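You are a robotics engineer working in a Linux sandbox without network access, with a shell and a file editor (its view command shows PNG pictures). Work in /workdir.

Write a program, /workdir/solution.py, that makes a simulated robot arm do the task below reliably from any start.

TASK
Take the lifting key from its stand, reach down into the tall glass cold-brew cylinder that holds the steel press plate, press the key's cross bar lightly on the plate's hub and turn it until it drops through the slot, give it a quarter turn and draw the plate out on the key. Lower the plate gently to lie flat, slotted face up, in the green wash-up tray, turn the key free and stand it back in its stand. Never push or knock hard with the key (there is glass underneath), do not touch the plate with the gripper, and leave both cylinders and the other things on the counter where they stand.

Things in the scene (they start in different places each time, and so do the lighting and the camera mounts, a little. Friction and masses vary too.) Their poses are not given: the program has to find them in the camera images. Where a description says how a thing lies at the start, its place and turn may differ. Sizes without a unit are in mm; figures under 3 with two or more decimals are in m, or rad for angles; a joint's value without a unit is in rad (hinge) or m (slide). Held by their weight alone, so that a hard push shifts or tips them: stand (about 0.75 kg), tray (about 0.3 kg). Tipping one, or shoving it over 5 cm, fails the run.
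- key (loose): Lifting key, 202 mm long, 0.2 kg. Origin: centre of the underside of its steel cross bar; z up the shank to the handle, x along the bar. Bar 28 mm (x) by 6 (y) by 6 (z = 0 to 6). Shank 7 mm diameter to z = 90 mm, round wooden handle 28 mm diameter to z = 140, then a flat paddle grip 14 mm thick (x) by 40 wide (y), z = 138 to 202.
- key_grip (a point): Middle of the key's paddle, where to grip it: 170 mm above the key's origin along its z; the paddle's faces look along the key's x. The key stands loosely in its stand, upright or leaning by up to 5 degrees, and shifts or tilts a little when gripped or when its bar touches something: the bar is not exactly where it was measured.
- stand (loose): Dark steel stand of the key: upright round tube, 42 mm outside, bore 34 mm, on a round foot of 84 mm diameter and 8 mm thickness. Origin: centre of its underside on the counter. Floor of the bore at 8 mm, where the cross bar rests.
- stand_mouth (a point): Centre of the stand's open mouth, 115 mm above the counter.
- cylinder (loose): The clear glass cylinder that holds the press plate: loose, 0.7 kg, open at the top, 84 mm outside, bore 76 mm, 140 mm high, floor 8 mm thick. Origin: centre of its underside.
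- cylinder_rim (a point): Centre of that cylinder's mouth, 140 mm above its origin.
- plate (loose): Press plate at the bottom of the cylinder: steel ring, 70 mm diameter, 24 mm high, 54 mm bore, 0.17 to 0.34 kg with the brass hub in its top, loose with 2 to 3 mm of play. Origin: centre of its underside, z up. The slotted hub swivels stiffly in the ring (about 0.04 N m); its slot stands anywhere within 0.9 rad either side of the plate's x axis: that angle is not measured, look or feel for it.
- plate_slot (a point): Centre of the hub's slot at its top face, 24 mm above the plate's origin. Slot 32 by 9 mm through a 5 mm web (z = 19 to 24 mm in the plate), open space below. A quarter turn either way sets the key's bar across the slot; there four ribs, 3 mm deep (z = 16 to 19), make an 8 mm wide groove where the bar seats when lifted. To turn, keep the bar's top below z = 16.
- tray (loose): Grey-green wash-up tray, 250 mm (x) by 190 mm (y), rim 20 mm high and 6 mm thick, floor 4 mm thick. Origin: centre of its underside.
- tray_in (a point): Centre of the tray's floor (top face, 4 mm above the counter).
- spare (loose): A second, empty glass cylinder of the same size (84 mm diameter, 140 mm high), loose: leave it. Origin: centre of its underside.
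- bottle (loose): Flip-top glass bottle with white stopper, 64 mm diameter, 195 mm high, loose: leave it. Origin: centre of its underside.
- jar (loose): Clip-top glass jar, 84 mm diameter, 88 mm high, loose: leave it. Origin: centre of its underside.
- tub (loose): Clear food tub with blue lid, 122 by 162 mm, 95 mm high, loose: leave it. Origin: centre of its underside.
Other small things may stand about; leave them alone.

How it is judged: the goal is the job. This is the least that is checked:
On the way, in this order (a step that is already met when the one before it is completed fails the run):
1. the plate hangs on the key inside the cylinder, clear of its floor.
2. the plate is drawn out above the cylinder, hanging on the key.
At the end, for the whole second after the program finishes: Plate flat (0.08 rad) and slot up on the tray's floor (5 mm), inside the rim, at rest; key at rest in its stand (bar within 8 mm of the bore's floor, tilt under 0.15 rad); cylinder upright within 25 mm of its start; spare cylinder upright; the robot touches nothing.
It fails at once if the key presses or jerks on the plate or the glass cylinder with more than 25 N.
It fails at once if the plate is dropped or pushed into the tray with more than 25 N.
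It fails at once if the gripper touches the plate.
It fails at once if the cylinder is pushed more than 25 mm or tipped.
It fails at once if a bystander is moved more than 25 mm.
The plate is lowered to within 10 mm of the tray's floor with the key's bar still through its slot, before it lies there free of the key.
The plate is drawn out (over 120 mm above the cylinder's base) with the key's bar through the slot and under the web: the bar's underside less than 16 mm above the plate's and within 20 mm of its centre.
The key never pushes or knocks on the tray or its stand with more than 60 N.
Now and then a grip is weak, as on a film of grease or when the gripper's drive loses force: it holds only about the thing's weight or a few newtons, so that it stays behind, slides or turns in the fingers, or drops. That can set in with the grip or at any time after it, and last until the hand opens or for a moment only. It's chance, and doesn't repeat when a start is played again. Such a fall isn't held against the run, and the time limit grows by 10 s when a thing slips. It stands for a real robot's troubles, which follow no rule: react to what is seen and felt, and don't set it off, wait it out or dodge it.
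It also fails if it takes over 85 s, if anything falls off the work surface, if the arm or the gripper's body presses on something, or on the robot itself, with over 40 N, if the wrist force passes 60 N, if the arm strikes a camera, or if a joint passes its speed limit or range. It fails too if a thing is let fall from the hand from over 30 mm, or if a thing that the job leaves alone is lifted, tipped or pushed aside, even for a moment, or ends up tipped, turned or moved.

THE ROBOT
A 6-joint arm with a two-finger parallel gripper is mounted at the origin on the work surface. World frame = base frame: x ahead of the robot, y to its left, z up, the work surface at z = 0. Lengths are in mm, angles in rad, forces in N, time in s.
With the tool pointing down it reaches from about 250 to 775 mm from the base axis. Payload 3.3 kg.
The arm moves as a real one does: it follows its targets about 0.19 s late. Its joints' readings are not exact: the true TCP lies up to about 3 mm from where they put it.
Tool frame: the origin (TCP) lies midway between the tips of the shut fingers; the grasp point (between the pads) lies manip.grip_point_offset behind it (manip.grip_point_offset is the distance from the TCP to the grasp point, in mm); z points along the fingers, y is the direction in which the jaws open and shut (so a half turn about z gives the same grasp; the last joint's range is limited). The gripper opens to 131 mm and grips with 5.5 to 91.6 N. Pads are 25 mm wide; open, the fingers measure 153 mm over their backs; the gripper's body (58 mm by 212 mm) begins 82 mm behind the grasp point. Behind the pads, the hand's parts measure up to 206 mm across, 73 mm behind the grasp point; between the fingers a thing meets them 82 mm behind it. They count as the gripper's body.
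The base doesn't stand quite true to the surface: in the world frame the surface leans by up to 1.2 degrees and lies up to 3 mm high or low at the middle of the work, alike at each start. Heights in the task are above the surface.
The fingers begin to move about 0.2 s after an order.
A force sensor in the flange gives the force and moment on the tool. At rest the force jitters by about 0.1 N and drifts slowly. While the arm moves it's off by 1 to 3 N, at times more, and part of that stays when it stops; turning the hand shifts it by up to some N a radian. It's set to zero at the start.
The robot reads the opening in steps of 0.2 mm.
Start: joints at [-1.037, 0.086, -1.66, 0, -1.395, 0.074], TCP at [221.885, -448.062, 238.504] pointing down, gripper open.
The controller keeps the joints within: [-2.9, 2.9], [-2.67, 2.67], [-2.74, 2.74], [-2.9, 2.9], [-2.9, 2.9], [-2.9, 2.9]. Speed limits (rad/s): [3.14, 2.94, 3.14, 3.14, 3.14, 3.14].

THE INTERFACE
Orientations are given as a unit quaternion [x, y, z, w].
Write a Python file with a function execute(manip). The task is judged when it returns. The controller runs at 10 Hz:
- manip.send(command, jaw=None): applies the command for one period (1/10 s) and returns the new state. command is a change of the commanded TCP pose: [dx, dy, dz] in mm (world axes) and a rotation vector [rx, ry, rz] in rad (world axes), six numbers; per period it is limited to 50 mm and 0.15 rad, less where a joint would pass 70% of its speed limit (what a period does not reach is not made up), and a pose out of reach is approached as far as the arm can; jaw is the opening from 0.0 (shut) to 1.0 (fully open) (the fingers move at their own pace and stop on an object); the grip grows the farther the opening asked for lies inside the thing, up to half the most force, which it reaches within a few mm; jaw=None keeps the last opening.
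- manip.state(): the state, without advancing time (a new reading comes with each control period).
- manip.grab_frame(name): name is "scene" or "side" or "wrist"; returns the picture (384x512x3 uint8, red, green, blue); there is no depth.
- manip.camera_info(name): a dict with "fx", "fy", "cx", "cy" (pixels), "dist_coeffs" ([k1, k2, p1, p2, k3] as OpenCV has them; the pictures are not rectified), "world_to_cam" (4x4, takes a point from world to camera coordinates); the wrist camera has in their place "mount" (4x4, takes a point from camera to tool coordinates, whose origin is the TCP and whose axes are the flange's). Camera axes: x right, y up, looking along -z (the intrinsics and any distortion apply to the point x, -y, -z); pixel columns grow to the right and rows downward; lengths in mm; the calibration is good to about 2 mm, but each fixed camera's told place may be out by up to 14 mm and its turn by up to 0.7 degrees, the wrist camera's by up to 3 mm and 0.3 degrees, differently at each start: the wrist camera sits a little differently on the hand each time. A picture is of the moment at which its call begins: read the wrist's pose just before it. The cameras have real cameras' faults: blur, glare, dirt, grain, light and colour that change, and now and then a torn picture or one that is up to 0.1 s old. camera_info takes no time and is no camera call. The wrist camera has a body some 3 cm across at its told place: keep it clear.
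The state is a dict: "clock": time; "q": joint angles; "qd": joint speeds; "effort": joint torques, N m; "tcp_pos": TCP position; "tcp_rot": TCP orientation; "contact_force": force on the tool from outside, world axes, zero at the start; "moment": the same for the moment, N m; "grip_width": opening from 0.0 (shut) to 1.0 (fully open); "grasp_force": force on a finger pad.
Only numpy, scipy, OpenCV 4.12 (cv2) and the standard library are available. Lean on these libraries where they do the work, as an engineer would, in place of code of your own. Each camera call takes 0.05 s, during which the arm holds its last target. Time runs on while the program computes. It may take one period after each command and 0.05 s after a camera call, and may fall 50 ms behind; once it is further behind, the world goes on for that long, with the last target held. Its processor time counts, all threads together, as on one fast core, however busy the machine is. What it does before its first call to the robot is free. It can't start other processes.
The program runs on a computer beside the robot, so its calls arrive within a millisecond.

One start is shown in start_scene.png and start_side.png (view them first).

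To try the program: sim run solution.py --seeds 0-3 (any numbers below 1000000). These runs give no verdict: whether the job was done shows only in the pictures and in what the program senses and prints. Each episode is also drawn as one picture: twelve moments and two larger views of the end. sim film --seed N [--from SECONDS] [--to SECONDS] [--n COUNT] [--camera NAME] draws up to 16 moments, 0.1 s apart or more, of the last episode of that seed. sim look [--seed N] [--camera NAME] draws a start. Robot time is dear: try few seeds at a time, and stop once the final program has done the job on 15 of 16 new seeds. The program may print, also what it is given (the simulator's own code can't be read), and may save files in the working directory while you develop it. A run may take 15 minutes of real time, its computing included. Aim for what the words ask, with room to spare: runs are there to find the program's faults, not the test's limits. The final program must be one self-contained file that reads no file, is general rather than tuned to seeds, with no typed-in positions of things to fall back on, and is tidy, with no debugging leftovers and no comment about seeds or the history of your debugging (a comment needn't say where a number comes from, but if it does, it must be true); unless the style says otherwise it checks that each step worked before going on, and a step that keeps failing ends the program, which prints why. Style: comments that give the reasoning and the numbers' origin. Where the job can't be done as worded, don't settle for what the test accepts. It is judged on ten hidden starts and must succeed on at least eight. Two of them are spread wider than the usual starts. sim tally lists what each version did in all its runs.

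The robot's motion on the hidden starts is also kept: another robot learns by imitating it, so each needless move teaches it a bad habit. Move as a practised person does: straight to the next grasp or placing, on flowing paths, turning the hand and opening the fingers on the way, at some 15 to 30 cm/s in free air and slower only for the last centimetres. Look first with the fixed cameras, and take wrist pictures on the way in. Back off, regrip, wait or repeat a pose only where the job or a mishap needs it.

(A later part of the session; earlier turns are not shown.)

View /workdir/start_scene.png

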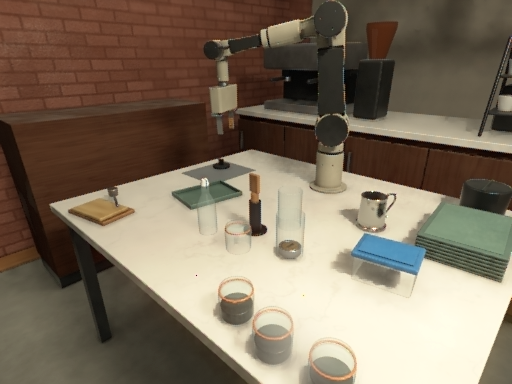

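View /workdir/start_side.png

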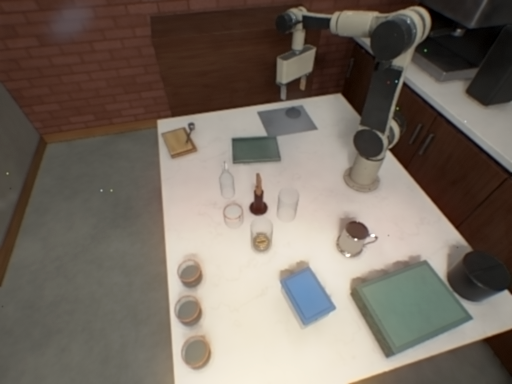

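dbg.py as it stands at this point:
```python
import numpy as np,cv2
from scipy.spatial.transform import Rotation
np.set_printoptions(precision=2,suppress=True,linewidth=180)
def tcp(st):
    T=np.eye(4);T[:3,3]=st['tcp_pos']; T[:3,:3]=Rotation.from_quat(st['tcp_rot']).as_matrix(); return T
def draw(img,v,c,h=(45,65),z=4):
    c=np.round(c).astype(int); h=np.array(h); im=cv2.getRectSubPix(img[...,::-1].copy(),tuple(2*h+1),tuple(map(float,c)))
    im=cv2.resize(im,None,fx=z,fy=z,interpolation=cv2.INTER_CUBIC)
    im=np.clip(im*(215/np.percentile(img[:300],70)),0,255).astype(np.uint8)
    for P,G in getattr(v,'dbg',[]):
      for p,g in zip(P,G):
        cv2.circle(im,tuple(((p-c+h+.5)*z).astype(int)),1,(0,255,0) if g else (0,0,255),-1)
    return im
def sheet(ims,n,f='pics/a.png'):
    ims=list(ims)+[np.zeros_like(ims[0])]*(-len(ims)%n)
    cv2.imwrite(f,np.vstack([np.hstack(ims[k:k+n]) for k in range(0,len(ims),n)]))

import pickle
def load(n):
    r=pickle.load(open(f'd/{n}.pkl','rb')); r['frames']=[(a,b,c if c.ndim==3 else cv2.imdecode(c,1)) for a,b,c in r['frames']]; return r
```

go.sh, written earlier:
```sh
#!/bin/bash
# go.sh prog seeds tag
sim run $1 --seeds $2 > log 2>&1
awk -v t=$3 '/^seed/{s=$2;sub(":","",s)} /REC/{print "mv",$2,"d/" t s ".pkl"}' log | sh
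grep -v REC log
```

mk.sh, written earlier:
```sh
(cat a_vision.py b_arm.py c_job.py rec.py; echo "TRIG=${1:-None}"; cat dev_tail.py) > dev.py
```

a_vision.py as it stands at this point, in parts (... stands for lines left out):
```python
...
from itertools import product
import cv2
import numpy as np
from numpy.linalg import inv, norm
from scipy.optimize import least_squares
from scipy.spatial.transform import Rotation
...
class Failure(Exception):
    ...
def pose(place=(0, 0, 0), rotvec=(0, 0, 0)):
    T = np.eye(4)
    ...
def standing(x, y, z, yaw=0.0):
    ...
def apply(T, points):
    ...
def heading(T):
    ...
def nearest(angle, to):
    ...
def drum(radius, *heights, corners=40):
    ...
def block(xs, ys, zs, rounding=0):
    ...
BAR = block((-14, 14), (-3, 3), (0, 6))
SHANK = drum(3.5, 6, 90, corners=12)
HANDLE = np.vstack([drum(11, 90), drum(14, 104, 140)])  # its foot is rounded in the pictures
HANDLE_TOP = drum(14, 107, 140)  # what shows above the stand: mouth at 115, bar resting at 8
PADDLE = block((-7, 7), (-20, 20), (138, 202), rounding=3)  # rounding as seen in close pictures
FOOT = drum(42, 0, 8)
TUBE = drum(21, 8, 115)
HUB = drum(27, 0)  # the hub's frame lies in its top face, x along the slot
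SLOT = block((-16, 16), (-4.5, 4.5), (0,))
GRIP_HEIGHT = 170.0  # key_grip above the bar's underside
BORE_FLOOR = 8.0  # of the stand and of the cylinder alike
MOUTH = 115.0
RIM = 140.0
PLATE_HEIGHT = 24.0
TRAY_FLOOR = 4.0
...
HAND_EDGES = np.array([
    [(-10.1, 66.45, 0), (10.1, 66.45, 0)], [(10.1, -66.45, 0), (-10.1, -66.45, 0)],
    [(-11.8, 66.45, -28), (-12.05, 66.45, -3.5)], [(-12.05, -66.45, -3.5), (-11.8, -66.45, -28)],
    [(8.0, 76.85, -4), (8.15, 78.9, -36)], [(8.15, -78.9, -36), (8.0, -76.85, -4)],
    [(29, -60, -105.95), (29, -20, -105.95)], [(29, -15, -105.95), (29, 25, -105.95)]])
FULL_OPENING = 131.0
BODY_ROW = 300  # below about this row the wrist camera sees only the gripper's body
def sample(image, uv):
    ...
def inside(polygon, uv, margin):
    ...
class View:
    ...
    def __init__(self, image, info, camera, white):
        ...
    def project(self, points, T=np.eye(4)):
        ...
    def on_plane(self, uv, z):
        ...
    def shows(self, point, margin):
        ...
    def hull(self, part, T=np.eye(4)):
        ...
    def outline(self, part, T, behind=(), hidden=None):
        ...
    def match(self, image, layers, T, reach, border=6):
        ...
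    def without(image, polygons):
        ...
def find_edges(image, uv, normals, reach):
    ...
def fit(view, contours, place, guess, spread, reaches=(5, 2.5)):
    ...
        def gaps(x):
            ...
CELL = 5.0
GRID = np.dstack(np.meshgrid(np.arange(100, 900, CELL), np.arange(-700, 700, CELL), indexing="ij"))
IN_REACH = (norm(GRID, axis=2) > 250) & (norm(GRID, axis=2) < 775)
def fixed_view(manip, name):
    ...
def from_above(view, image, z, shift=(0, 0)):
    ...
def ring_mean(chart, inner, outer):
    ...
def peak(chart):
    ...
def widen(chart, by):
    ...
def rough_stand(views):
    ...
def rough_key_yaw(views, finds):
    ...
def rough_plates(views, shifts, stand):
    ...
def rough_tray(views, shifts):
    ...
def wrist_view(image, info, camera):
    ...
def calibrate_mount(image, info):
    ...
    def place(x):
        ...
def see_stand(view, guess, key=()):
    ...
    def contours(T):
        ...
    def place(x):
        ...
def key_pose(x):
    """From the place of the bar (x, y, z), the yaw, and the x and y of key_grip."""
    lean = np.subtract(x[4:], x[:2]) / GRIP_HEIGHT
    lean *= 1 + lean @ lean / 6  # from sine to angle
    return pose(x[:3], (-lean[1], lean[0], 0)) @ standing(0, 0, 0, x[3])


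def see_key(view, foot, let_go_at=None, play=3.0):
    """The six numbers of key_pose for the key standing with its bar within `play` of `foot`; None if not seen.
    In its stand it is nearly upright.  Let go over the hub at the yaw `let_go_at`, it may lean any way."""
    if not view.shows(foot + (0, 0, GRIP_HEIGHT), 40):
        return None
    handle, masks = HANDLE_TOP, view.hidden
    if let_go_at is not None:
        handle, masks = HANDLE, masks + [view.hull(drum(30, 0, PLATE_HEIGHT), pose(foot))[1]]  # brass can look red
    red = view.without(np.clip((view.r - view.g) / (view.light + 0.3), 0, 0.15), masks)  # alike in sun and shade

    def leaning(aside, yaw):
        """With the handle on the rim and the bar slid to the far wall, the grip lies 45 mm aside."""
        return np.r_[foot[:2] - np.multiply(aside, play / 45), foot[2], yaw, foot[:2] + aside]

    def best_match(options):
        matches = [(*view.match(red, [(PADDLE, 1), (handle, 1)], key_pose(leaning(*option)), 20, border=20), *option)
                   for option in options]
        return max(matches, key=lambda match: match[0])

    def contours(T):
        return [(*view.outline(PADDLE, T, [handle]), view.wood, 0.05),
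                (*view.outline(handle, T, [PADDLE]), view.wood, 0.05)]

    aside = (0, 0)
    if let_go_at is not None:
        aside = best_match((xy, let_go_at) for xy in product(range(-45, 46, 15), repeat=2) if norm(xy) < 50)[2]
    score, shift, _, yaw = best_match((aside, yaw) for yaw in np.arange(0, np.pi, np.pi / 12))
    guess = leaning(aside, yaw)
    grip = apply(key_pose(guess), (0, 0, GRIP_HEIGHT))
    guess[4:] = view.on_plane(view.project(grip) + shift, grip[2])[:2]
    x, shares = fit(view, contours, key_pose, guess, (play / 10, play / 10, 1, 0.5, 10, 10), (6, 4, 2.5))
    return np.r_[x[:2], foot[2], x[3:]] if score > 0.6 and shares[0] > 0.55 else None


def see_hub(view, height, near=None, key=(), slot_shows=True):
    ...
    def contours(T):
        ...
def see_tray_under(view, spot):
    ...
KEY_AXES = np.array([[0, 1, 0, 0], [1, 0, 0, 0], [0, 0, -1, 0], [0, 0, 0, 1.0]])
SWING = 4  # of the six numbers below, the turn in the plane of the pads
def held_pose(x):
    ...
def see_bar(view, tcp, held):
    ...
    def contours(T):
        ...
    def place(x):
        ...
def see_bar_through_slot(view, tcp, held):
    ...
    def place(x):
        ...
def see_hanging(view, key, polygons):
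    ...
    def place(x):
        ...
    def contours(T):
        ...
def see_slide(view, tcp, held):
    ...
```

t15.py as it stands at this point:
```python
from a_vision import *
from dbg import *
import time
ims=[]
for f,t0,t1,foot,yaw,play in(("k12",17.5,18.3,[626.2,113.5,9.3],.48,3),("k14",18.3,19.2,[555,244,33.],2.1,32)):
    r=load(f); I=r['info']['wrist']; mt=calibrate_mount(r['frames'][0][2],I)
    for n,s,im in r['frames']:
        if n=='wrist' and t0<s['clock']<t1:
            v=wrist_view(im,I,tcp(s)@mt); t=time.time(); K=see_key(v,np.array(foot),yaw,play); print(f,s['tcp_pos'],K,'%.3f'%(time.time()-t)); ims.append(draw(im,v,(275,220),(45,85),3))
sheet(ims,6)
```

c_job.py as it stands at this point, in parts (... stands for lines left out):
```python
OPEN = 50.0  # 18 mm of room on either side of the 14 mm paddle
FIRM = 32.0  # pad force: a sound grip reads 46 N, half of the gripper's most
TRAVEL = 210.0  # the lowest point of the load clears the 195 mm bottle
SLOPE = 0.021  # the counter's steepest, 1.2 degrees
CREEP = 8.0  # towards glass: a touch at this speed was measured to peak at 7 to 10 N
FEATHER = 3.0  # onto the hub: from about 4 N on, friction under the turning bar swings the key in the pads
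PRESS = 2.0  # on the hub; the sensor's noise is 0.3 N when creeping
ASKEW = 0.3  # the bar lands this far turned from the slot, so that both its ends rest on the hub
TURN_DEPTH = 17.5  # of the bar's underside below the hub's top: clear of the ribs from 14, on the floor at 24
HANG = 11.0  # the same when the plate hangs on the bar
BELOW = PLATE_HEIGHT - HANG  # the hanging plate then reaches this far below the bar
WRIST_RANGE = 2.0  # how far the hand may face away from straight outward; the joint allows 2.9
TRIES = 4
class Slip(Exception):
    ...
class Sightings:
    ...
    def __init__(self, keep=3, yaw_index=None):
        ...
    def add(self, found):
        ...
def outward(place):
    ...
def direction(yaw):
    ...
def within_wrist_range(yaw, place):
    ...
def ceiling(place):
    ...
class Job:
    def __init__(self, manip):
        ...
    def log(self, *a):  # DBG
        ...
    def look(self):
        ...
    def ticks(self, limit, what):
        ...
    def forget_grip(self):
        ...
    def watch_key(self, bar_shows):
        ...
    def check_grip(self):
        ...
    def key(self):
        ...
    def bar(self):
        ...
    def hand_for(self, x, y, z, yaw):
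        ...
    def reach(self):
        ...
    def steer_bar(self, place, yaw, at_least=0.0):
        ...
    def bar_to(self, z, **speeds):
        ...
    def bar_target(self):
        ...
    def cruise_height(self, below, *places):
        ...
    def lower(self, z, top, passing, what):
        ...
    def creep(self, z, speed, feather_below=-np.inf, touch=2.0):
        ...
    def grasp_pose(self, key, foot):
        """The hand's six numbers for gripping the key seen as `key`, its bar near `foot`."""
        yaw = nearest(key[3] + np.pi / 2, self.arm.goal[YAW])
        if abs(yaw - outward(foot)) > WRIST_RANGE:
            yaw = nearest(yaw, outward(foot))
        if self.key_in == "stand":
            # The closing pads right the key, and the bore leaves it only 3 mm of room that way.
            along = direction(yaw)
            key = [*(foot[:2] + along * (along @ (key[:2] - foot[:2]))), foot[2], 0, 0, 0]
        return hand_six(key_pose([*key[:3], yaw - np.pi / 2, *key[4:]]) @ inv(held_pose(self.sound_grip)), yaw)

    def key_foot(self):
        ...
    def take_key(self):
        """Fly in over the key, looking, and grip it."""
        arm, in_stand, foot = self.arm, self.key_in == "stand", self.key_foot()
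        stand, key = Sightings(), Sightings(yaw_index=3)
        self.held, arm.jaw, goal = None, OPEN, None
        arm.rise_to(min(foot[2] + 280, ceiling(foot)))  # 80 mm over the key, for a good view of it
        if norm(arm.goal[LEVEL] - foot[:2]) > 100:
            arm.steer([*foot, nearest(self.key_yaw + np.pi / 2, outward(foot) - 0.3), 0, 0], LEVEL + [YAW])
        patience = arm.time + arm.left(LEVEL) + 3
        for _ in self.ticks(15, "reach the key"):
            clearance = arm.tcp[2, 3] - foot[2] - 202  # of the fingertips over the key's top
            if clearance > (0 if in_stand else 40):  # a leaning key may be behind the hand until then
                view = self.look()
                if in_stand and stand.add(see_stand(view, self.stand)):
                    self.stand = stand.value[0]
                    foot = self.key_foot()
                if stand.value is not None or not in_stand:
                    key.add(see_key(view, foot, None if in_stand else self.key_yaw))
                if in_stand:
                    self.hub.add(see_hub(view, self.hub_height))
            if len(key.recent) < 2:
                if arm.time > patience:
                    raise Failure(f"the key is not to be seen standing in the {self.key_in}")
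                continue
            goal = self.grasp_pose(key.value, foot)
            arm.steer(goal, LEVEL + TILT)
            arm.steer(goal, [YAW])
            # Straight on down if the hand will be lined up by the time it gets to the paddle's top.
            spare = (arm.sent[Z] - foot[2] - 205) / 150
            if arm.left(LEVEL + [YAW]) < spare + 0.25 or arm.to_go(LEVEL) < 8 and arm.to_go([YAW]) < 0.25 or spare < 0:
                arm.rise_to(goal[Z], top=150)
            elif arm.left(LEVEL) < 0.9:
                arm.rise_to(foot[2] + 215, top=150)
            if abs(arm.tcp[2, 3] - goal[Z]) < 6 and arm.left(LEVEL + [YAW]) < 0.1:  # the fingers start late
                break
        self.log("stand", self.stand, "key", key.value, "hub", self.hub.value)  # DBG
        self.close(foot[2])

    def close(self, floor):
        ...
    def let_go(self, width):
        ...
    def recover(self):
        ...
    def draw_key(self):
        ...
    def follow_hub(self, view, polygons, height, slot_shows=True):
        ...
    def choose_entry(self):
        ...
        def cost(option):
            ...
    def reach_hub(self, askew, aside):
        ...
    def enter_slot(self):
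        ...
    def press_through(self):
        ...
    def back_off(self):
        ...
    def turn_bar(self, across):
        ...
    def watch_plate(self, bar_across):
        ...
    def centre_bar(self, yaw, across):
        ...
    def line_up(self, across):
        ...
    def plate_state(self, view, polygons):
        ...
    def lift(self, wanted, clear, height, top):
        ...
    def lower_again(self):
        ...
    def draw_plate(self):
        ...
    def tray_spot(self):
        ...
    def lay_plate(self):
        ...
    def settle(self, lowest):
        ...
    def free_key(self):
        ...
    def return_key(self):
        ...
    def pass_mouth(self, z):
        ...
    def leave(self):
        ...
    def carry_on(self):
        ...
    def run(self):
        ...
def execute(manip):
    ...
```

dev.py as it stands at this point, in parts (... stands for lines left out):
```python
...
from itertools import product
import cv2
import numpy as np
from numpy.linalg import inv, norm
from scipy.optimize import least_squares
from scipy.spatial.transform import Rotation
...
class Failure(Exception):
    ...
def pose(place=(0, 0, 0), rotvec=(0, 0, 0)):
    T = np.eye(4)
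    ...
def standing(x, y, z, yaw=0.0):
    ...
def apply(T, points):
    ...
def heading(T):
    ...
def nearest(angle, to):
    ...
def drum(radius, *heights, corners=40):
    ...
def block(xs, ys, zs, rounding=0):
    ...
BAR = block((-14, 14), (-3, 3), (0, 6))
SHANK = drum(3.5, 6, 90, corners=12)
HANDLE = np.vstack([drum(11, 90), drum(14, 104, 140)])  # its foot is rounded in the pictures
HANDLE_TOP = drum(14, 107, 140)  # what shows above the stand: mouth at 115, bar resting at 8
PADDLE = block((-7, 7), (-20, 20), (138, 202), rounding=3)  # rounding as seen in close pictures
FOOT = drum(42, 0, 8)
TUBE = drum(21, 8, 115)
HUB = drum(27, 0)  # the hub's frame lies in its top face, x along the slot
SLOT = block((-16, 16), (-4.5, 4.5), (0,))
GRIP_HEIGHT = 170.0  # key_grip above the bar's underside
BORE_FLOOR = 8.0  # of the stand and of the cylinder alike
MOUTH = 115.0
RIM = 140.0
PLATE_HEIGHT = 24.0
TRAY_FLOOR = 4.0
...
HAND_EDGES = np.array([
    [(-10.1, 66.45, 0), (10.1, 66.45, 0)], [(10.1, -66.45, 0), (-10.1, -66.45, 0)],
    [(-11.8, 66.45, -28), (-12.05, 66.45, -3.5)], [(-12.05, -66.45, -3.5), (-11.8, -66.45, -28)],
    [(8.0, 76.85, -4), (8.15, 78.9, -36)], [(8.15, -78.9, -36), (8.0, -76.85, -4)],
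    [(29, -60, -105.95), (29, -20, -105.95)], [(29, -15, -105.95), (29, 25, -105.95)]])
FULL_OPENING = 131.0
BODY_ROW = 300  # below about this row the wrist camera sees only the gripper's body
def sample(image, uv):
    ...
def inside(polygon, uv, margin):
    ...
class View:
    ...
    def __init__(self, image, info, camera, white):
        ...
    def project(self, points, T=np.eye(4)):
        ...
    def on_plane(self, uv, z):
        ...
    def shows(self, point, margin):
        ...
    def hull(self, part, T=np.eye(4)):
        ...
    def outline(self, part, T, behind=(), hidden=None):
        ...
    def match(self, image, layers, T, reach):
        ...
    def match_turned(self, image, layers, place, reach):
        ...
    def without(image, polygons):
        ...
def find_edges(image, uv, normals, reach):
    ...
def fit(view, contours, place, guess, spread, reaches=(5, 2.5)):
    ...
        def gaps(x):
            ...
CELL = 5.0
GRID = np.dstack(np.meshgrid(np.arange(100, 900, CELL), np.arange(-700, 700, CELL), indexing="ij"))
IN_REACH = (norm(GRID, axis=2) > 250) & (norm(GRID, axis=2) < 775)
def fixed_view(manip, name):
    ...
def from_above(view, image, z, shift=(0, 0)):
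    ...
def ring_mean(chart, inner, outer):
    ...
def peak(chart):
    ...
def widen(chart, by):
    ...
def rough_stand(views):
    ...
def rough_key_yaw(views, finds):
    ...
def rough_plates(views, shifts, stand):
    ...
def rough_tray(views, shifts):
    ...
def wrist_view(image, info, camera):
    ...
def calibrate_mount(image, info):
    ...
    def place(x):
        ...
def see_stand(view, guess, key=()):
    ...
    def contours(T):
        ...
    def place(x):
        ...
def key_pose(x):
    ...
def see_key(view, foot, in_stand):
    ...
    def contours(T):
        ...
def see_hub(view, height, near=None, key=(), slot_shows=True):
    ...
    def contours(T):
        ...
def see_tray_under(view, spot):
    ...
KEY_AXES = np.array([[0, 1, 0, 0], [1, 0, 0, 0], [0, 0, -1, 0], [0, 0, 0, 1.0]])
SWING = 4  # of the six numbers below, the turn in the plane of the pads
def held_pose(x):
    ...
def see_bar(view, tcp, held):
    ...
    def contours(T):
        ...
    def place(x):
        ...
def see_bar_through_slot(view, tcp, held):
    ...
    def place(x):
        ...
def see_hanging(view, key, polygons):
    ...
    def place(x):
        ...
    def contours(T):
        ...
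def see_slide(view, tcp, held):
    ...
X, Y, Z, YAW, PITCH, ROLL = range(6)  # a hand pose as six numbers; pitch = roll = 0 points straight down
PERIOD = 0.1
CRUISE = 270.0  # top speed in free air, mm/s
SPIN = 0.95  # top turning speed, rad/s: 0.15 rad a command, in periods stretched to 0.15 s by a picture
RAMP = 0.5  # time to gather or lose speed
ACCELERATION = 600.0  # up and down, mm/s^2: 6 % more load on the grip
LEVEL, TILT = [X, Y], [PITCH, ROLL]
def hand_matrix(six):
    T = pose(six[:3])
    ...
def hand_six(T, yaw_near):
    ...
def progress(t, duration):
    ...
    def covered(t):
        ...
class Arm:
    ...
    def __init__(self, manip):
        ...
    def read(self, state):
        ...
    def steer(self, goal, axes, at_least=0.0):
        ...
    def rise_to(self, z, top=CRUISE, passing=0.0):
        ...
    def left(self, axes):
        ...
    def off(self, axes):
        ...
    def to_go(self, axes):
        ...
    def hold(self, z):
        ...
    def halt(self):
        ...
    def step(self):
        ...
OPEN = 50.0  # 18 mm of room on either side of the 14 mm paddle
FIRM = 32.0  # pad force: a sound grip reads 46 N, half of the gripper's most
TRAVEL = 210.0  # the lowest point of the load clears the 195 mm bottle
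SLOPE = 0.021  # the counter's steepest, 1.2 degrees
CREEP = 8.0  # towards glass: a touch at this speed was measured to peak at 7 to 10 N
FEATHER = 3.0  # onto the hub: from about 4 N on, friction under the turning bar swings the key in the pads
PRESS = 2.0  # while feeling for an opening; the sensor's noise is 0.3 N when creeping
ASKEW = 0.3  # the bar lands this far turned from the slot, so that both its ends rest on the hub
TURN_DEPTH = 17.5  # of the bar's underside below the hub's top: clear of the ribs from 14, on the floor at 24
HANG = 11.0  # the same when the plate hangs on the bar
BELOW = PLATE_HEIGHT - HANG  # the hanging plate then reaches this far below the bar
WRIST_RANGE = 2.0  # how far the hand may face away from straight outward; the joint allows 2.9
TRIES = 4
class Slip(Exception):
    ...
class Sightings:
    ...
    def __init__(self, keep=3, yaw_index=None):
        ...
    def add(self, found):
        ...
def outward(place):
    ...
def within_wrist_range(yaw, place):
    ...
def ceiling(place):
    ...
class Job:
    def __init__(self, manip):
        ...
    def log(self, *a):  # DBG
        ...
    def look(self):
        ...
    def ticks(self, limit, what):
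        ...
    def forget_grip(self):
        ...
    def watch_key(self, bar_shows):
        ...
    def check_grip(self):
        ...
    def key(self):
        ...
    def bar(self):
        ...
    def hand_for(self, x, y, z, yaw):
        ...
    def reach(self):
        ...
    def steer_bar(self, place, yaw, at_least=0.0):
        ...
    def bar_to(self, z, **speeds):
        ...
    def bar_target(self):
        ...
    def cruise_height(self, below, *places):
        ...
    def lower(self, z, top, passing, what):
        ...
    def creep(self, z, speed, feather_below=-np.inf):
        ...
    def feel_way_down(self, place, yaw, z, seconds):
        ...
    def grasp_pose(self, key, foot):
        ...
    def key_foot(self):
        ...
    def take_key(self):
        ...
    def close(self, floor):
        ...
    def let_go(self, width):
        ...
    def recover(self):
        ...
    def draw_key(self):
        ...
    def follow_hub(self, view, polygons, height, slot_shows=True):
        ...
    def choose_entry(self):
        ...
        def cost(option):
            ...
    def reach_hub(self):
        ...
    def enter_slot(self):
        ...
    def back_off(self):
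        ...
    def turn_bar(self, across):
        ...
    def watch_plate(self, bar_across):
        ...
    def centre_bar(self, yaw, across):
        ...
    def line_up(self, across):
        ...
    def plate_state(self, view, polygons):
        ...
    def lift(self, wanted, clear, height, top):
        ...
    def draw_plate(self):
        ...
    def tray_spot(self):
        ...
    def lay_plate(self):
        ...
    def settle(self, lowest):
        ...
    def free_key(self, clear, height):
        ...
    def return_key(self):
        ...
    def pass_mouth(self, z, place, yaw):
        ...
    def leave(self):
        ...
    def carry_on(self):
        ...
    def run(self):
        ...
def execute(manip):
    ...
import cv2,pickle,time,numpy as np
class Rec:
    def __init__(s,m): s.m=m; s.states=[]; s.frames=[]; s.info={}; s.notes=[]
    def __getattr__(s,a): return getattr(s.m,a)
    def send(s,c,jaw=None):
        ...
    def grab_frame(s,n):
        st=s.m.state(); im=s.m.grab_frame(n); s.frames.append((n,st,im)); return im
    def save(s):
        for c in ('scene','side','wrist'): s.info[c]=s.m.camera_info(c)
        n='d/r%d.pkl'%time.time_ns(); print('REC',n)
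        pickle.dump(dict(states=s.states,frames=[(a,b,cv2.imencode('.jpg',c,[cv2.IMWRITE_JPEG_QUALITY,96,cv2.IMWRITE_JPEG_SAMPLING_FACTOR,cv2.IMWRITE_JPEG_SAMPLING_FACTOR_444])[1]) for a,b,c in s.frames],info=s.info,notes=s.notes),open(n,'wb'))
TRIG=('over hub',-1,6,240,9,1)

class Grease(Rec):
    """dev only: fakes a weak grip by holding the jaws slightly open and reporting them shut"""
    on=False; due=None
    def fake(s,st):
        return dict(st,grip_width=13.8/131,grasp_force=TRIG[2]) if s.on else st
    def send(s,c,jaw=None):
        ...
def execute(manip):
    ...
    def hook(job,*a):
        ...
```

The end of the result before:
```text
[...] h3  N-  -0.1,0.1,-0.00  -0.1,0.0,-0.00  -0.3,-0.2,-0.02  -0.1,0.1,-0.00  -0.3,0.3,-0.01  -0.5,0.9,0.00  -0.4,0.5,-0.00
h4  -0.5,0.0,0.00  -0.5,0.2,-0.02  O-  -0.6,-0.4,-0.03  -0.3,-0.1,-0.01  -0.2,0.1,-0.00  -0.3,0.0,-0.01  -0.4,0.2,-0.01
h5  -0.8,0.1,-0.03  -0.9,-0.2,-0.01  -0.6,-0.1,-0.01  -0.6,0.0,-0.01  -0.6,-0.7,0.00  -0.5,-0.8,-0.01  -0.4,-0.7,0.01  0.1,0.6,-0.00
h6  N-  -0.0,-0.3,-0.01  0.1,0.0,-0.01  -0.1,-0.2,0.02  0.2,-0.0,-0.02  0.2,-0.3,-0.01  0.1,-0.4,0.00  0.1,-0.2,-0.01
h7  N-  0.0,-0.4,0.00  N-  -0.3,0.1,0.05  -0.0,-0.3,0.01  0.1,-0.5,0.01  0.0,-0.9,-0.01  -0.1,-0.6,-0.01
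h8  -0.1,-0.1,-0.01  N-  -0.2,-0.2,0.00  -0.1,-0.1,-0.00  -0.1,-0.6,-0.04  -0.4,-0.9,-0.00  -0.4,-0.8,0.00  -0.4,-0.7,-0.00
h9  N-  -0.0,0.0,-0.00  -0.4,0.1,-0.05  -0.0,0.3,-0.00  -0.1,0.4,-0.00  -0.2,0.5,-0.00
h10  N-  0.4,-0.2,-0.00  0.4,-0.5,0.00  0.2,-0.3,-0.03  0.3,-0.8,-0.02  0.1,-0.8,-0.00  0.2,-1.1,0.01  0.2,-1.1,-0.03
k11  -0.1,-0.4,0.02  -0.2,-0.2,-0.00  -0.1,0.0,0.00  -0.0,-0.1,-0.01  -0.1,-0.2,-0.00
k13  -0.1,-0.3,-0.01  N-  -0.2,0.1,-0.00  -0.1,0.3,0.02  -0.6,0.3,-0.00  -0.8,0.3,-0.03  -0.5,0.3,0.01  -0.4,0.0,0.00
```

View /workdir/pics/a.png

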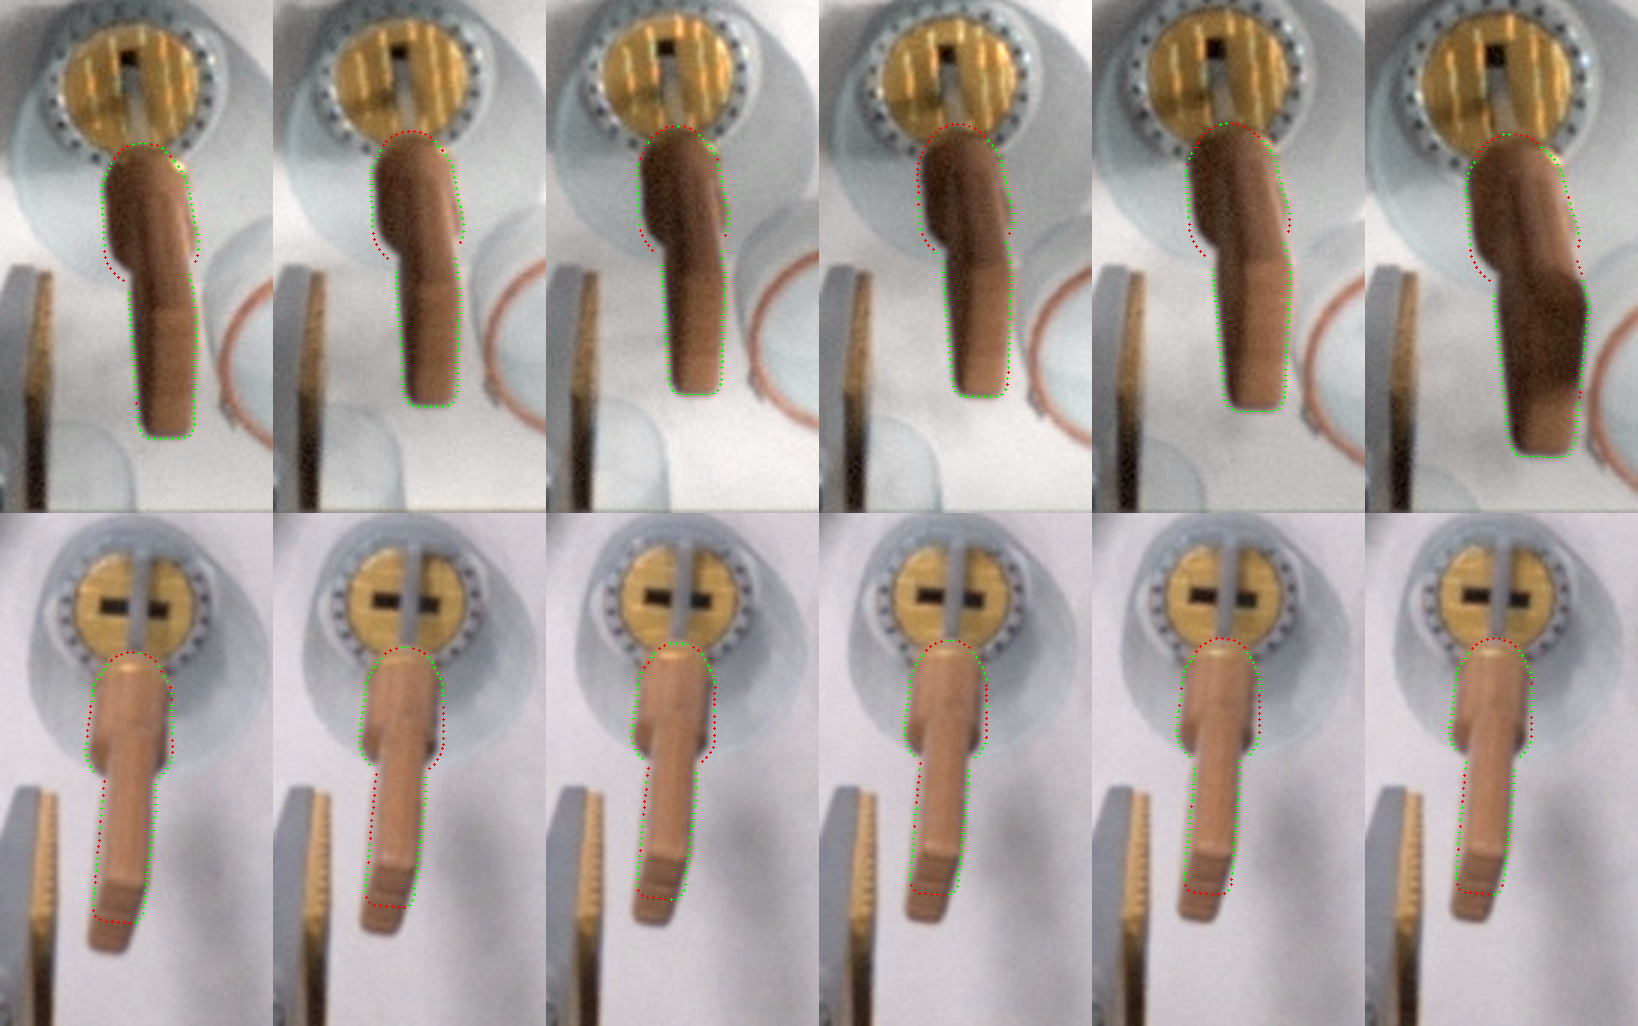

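```bash
cd /workdir && cat > t18.py <<'E'
from a_vision import *
from dbg import *
r=load('k14'); I=r['info']['wrist']; mt=calibrate_mount(r['frames'][0][2],I)
s,im=[(s,im) for n,s,im in r['frames'] if n=='wrist' and 18.3<s['clock']<19.2][-1]
v=wrist_view(im,I,tcp(s)@mt); foot=np.array([555,244,33.])
red=v.without(np.clip((v.r-v.g)/(v.light+.3),0,.15),[v.hull(drum(30,0,24),pose(foot))[1]])
R=[]
for x,y,yaw in product(range(-75,0,15),range(-45,16,15),(1.8,1.95,2.1,2.25,2.4)):
    a=np.array([x,y]); k=np.r_[foot[:2]-a*.7,33,yaw,foot[:2]+a]
    sc,sh=v.match(red,[(PADDLE,1),(HANDLE,1)],key_pose(k),20,20); R.append((sc,x,y,yaw,*sh))
print(np.array(sorted(R)[::-1][:10]))
cv2.imwrite('pics/a.png',np.hstack([draw(im,v,(275,220),(45,85),4),cv2.cvtColor(cv2.resize(np.uint8(cv2.getRectSubPix(red,(91,171),(275,220))/.15*255),None,fx=4,fy=4),8)]))
E
python3 t18.py; sim film --seed 14 --from 16 --to 20 --n 4 --camera side
```

View /workdir/pics/a.png

```text
[[  0.74 -75.   -45.     2.1   -1.    -2.  ]
 [  0.74 -15.     0.     2.1   -2.    18.  ]
 [  0.73 -75.   -45.     2.25  -1.    -1.  ]
 [  0.73 -30.   -15.     2.1   -6.     7.  ]
 [  0.73 -15.     0.     2.25  -3.    18.  ]
 [  0.72 -75.   -45.     2.4   -1.    -1.  ]
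 [  0.72 -60.   -30.     2.1    1.    -6.  ]
 [  0.72 -30.   -15.     2.25  -5.     7.  ]
 [  0.72 -75.   -45.     1.95  -1.    -3.  ]
 [  0.71 -15.     0.     1.95  -2.    19.  ]]
picture: /workdir/pics/part_0_14.png
```

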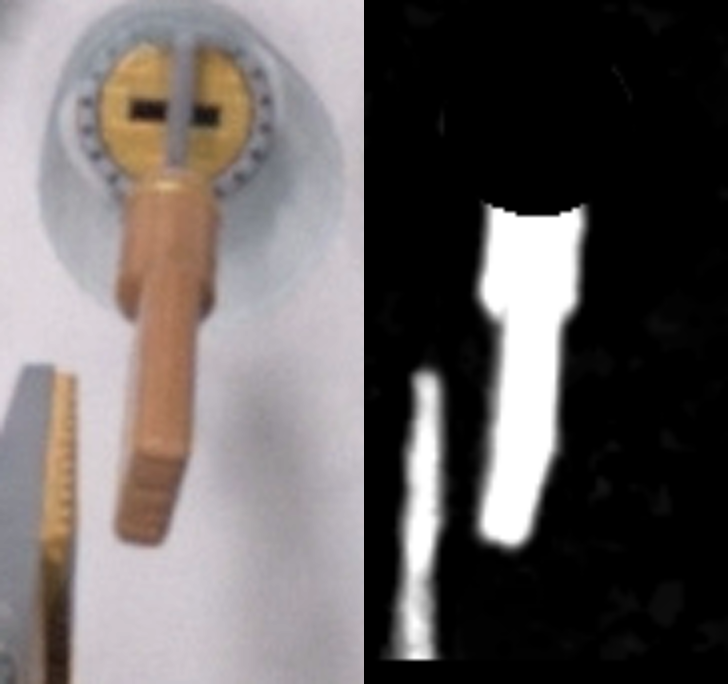

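```bash
cd /workdir && python3 - <<'E'
s=open('a_vision.py').read()
s=s.replace('''def see_key(view, foot, let_go_at=None, play=3.0):
    """The six numbers of key_pose for the key standing with its bar within `play` of `foot`; None if not seen.
    In its stand it is nearly upright.  Let go over the hub at the yaw `let_go_at`, it may lean any way."""''','''def see_key(view, foot, hub=None, let_go_at=0.0):
    """The six numbers of key_pose for the key standing with its bar near `foot`; None if not seen.
    In its stand it is nearly upright.  On or in a `hub`, let go there at a known yaw, it may lean any way."""''')
s=s.replace('''    handle, masks = HANDLE_TOP, view.hidden
    if let_go_at is not None:
        handle, masks = HANDLE, masks + [view.hull(drum(30, 0, PLATE_HEIGHT), pose(foot))[1]]  # brass can look red
''','''    handle, masks, play = HANDLE_TOP, view.hidden, 3
    if hub is not None:
        handle, masks = HANDLE, masks + [view.hull(HUB, pose(hub))[1]]  # brass can look red as well
        play = 3 if foot[2] < hub[2] else 32  # on top of the hub, the bar can slide as far as the glass
''')
s=s.replace('''    if let_go_at is not None:
        aside''','''    if hub is not None:
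        aside''')
open('a_vision.py','w').write(s)
s=open('t15.py').read()
s=s.replace("t=time.time(); K=see_key(v,np.array(foot),yaw,play)","h=s['grip_width']*65.5; v.hidden=[v.hull(block((-13,13),(d*h,d*(h+13)),(-70,0)),tcp(s))[1] for d in(-1,1)]; t=time.time(); K=see_key(v,np.array(foot),np.r_[foot[:2],33.],yaw)")
open('t15.py','w').write(s)
s=open('c_job.py').read()
s=s.replace("key.add(see_key(view, foot, None if in_stand else self.key_yaw))","key.add(see_key(view, foot, hub, self.key_yaw))")
s=s.replace("        stand, key = Sightings(), Sightings(yaw_index=3)\n        self.held,","        stand, key = Sightings(), Sightings(yaw_index=3)\n        hub = None if in_stand else np.r_[foot[:2], self.hub_height]\n        self.held,")
s=s.replace('''            key = [*(foot[:2] + along * (along @ (key[:2] - foot[:2]))), foot[2], 0, 0, 0]
''','''            place = foot[:2] + along * (along @ (key[4:] - foot[:2]))
            key = [*place, foot[2], yaw, *place]
''')
open('c_job.py','w').write(s)
E
python3 t15.py
```

View /workdir/pics/a.png

```text
k12 [625.82 112.91 253.02] [625.26 115.51   9.3    0.53 640.82  87.02] 0.111
k12 [626.64 113.11 268.1 ] [625.27 115.52   9.3    0.52 640.3   87.62] 0.137
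k12 [629.01 111.23 272.23] [625.3  115.56   9.3    0.53 640.8   87.48] 0.139
k12 [631.89 101.96 259.41] [625.27 115.56   9.3    0.54 641.3   86.75] 0.130
k12 [636.1   96.34 238.86] [625.27 115.49   9.3    0.54 641.29  86.42] 0.133
k12 [635.63  95.07 215.34] [625.26 115.51   9.3    0.5  641.74  86.43] 0.098
k14 [554.76 248.26 300.52] [578.53 256.01  33.     2.11 514.23 227.49] 0.109
k14 [554.48 248.09 311.88] [577.86 254.93  33.     2.11 514.31 227.53] 0.112
k14 [554.21 247.59 316.97] [577.45 253.88  33.     2.1  514.26 227.48] 0.107
k14 [554.17 247.31 318.54] [577.13 254.31  33.     2.11 514.03 227.31] 0.094
k14 [554.14 247.25 318.94] [578.13 255.47  33.     2.11 513.99 227.26] 0.092
k14 [554.19 247.26 319.15] [579.66 256.32  33.     2.11 513.69 227.03] 0.093
```

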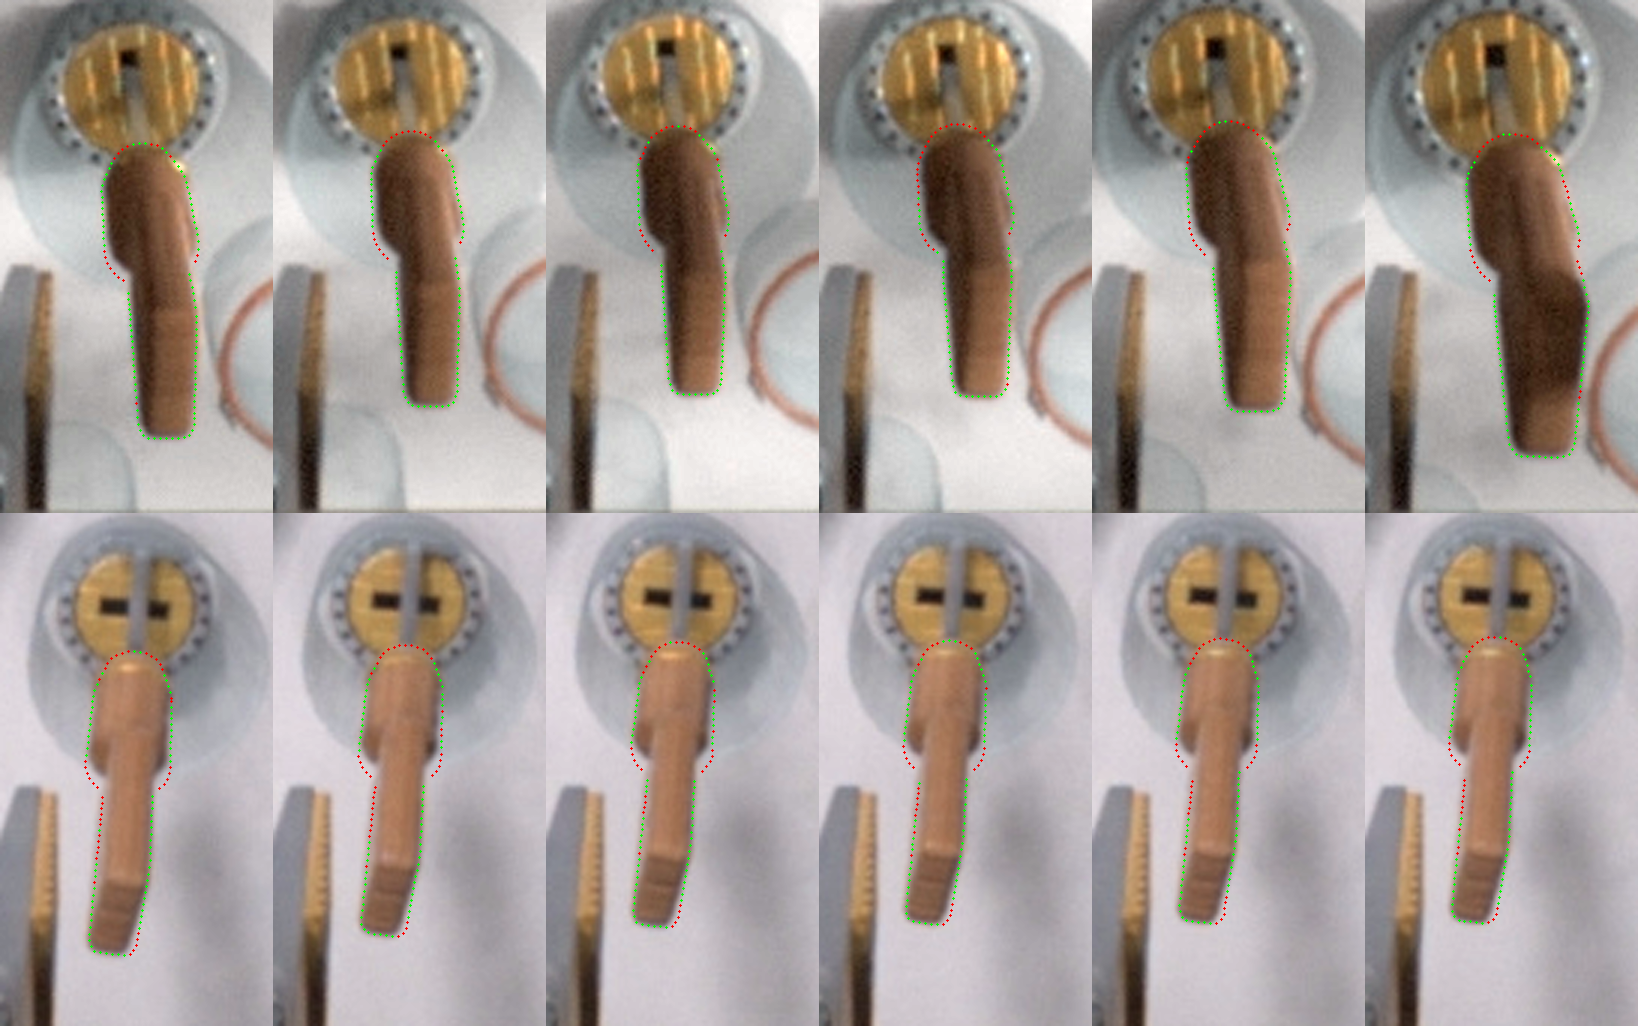

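```bash
cd /workdir && python3 - <<'E'
s=open('c_job.py').read()
s=s.replace('''            goal = self.grasp_pose(key.value, foot)
''','''            goal = self.grasp_pose(key.value, foot)
            arm.jaw = OPEN + 100 * abs(goal[ROLL])  # the fingers come straight down past a leaning paddle
''')
open('c_job.py','w').write(s)
E
sh mk.sh "('lined',0.9,45,212,9,1)"; ./go.sh dev.py 12 m; sh mk.sh "('over hub',-1,6,240,9,1)"; ./go.sh dev.py 14 m
```

```text
seed 12: ran (47.16 s, 0.81 s of it while the program computed)
  peaks (forces smoothed over 0.04 s; joint_speed as a share of its limit): {'wrist_N': 6.54, 'joint_speed': 0.45}
  printed:
      4.8 stand [491.42 221.62   0.  ] key [491.5  221.62   8.     0.49 490.8  220.8 ] hub [625.94 116.17  32.     2.07]
      5.3 grip 13.76 45.45
      8.3 over hub [627.83 114.86  32.     2.09] held [  0.15  -0.02 158.75] 9
      9.6 touch [627.82 115.21  33.31   2.09] bar [628.31 114.66  33.31] 4.08
     11.0 NOT IN [628.23 114.68  33.14] 3.49
     12.7 over hub [627.37 114.86  33.31   2.06] held [  0.76   0.07 158.75] 8
     15.3 through [627.58 114.81  25.54]
     15.9 turn [627.4  114.87  33.31   2.06] [627.5  114.79  20.73]
     18.1 turned [628.97 114.    33.31   2.09] [627.68 114.21  14.72] -2.62
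     20.1 lined 2 0.33
       GREASE at z 192.0
     21.1    hanging [-0.01  0.83] 30.23
     21.3    hanging [-0.49  2.62] 39.43
     21.6 RECOVER plate cylinder 16.08 0.0 0.0
     21.8 RECOVER plate cylinder 0.58 0.0 0.0
     23.9 stand [491.42 221.62   0.  ] key [629.68 111.51   9.31   0.48 616.47 139.69] hub [628.83 113.64  33.31   2.09]
     24.4 grip 13.76 45.71
     25.2 turn [627.47 115.07  33.31   2.14] [628.55 109.3   11.25]
     25.3 turned [627.61 114.92  33.31   2.13] [628.99 109.81  14.56] -2.66
     27.9 lined 0 2.19
     28.9    hanging [0.07 1.44] 28.89
     29.1    hanging [0.07 1.35] 38.76
     29.8 draw hangs
     33.0 landed 34.72 [-5.5  -4.82 -4.92 -4.6  -4.71 -4.13 -2.02 -1.38]
     33.2 turn [ 504.4  -150.76   32.01   -1.05] [ 504.31 -151.49   20.08]
     35.4 turned [ 503.77 -149.81   34.72   -1.06] [ 502.34 -150.12   14.23] -1.06
     35.7 lined 2 0.31
     39.8 over stand [488.22 220.08   0.  ] [488.82 221.07 115.  ] [489.31 220.53 129.76] 3 held [ 13.65  -0.38 158.4 ]
     44.4 floor [489.07 221.2   10.1 ] 8.27
     45.6 left [491.53 221.62   8.     2.13 490.09 223.3 ]
1 run
seed 14: ran (52.5 s, 1.0 s of it while the program computed)
  peaks (forces smoothed over 0.04 s; joint_speed as a share of its limit): {'wrist_N': 10.42, 'joint_speed': 0.42}
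  printed:
      4.6 stand [606.51 129.13   0.  ] key [606.62 129.31   8.     2.76 606.05 131.83] hub [555.96 241.29  32.     2.11]
      5.1 grip 13.76 45.78
      7.9 over hub [554.18 242.52  32.     2.1 ] held [ -2.96  -1.   158.78] 9
       GREASE at z 203.1
      8.3 RECOVER cylinder cylinder 13.8 6 0.0
     10.5 grip 0.39 0.0
     10.5 RECOVER cylinder cylinder 0.39 0.0 0.0
     13.5 stand [606.51 129.13   0.  ] key [577.26 264.53  32.     2.43 523.19 209.79] hub [554.18 242.52  32.     2.1 ]
     14.1 grip 13.76 45.74
     16.1 over hub [554.69 243.06  32.     2.16] held [ -4.04  -0.64 159.15] 9
     19.1 touch [554.09 242.65  29.41   2.16] bar [554.98 242.99  29.41] 2.12
     20.4 NOT IN [555.02 242.68  29.13] 12.71
     22.1 over hub [554.43 243.11  29.41   2.12] held [ -1.47  -0.63 159.19] 8
     25.1 through [554.53 242.82  21.86]
     25.7 turn [554.49 242.76  29.41   2.12] [554.45 242.79  17.05]
     27.9 turned [555.36 243.14  29.41   2.13] [554.42 241.92   9.22] -2.58
     30.2 lined 2 0.24
     31.1    hanging [0.11 0.75] 27.77
     31.2    hanging [0.11 0.73] 36.83
     32.0 draw hangs
     36.8 landed 31.71 [-4.4  -4.66 -4.57 -4.66 -4.72 -4.57 -4.89 -4.9  -4.87 -4.47 -2.55 -2.12]
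     36.9 turn [ 396.71 -368.29   28.56   -1.03] [ 396.6  -369.09   17.02]
     39.2 turned [ 396.69 -367.85   31.71   -1.02] [ 397.56 -366.88   12.44] -1.04
     39.5 lined 2 0.06
     44.1 over stand [605.6  130.21   0.  ] [605.82 130.86 115.  ] [606.23 130.12 129.25] 3 held [ -1.87  -0.55 159.19]
     49.5 floor [606.42 130.71   6.94] 2.0
     50.9 left [606.39 129.42   8.     2.18 604.64 132.58]
1 run
```

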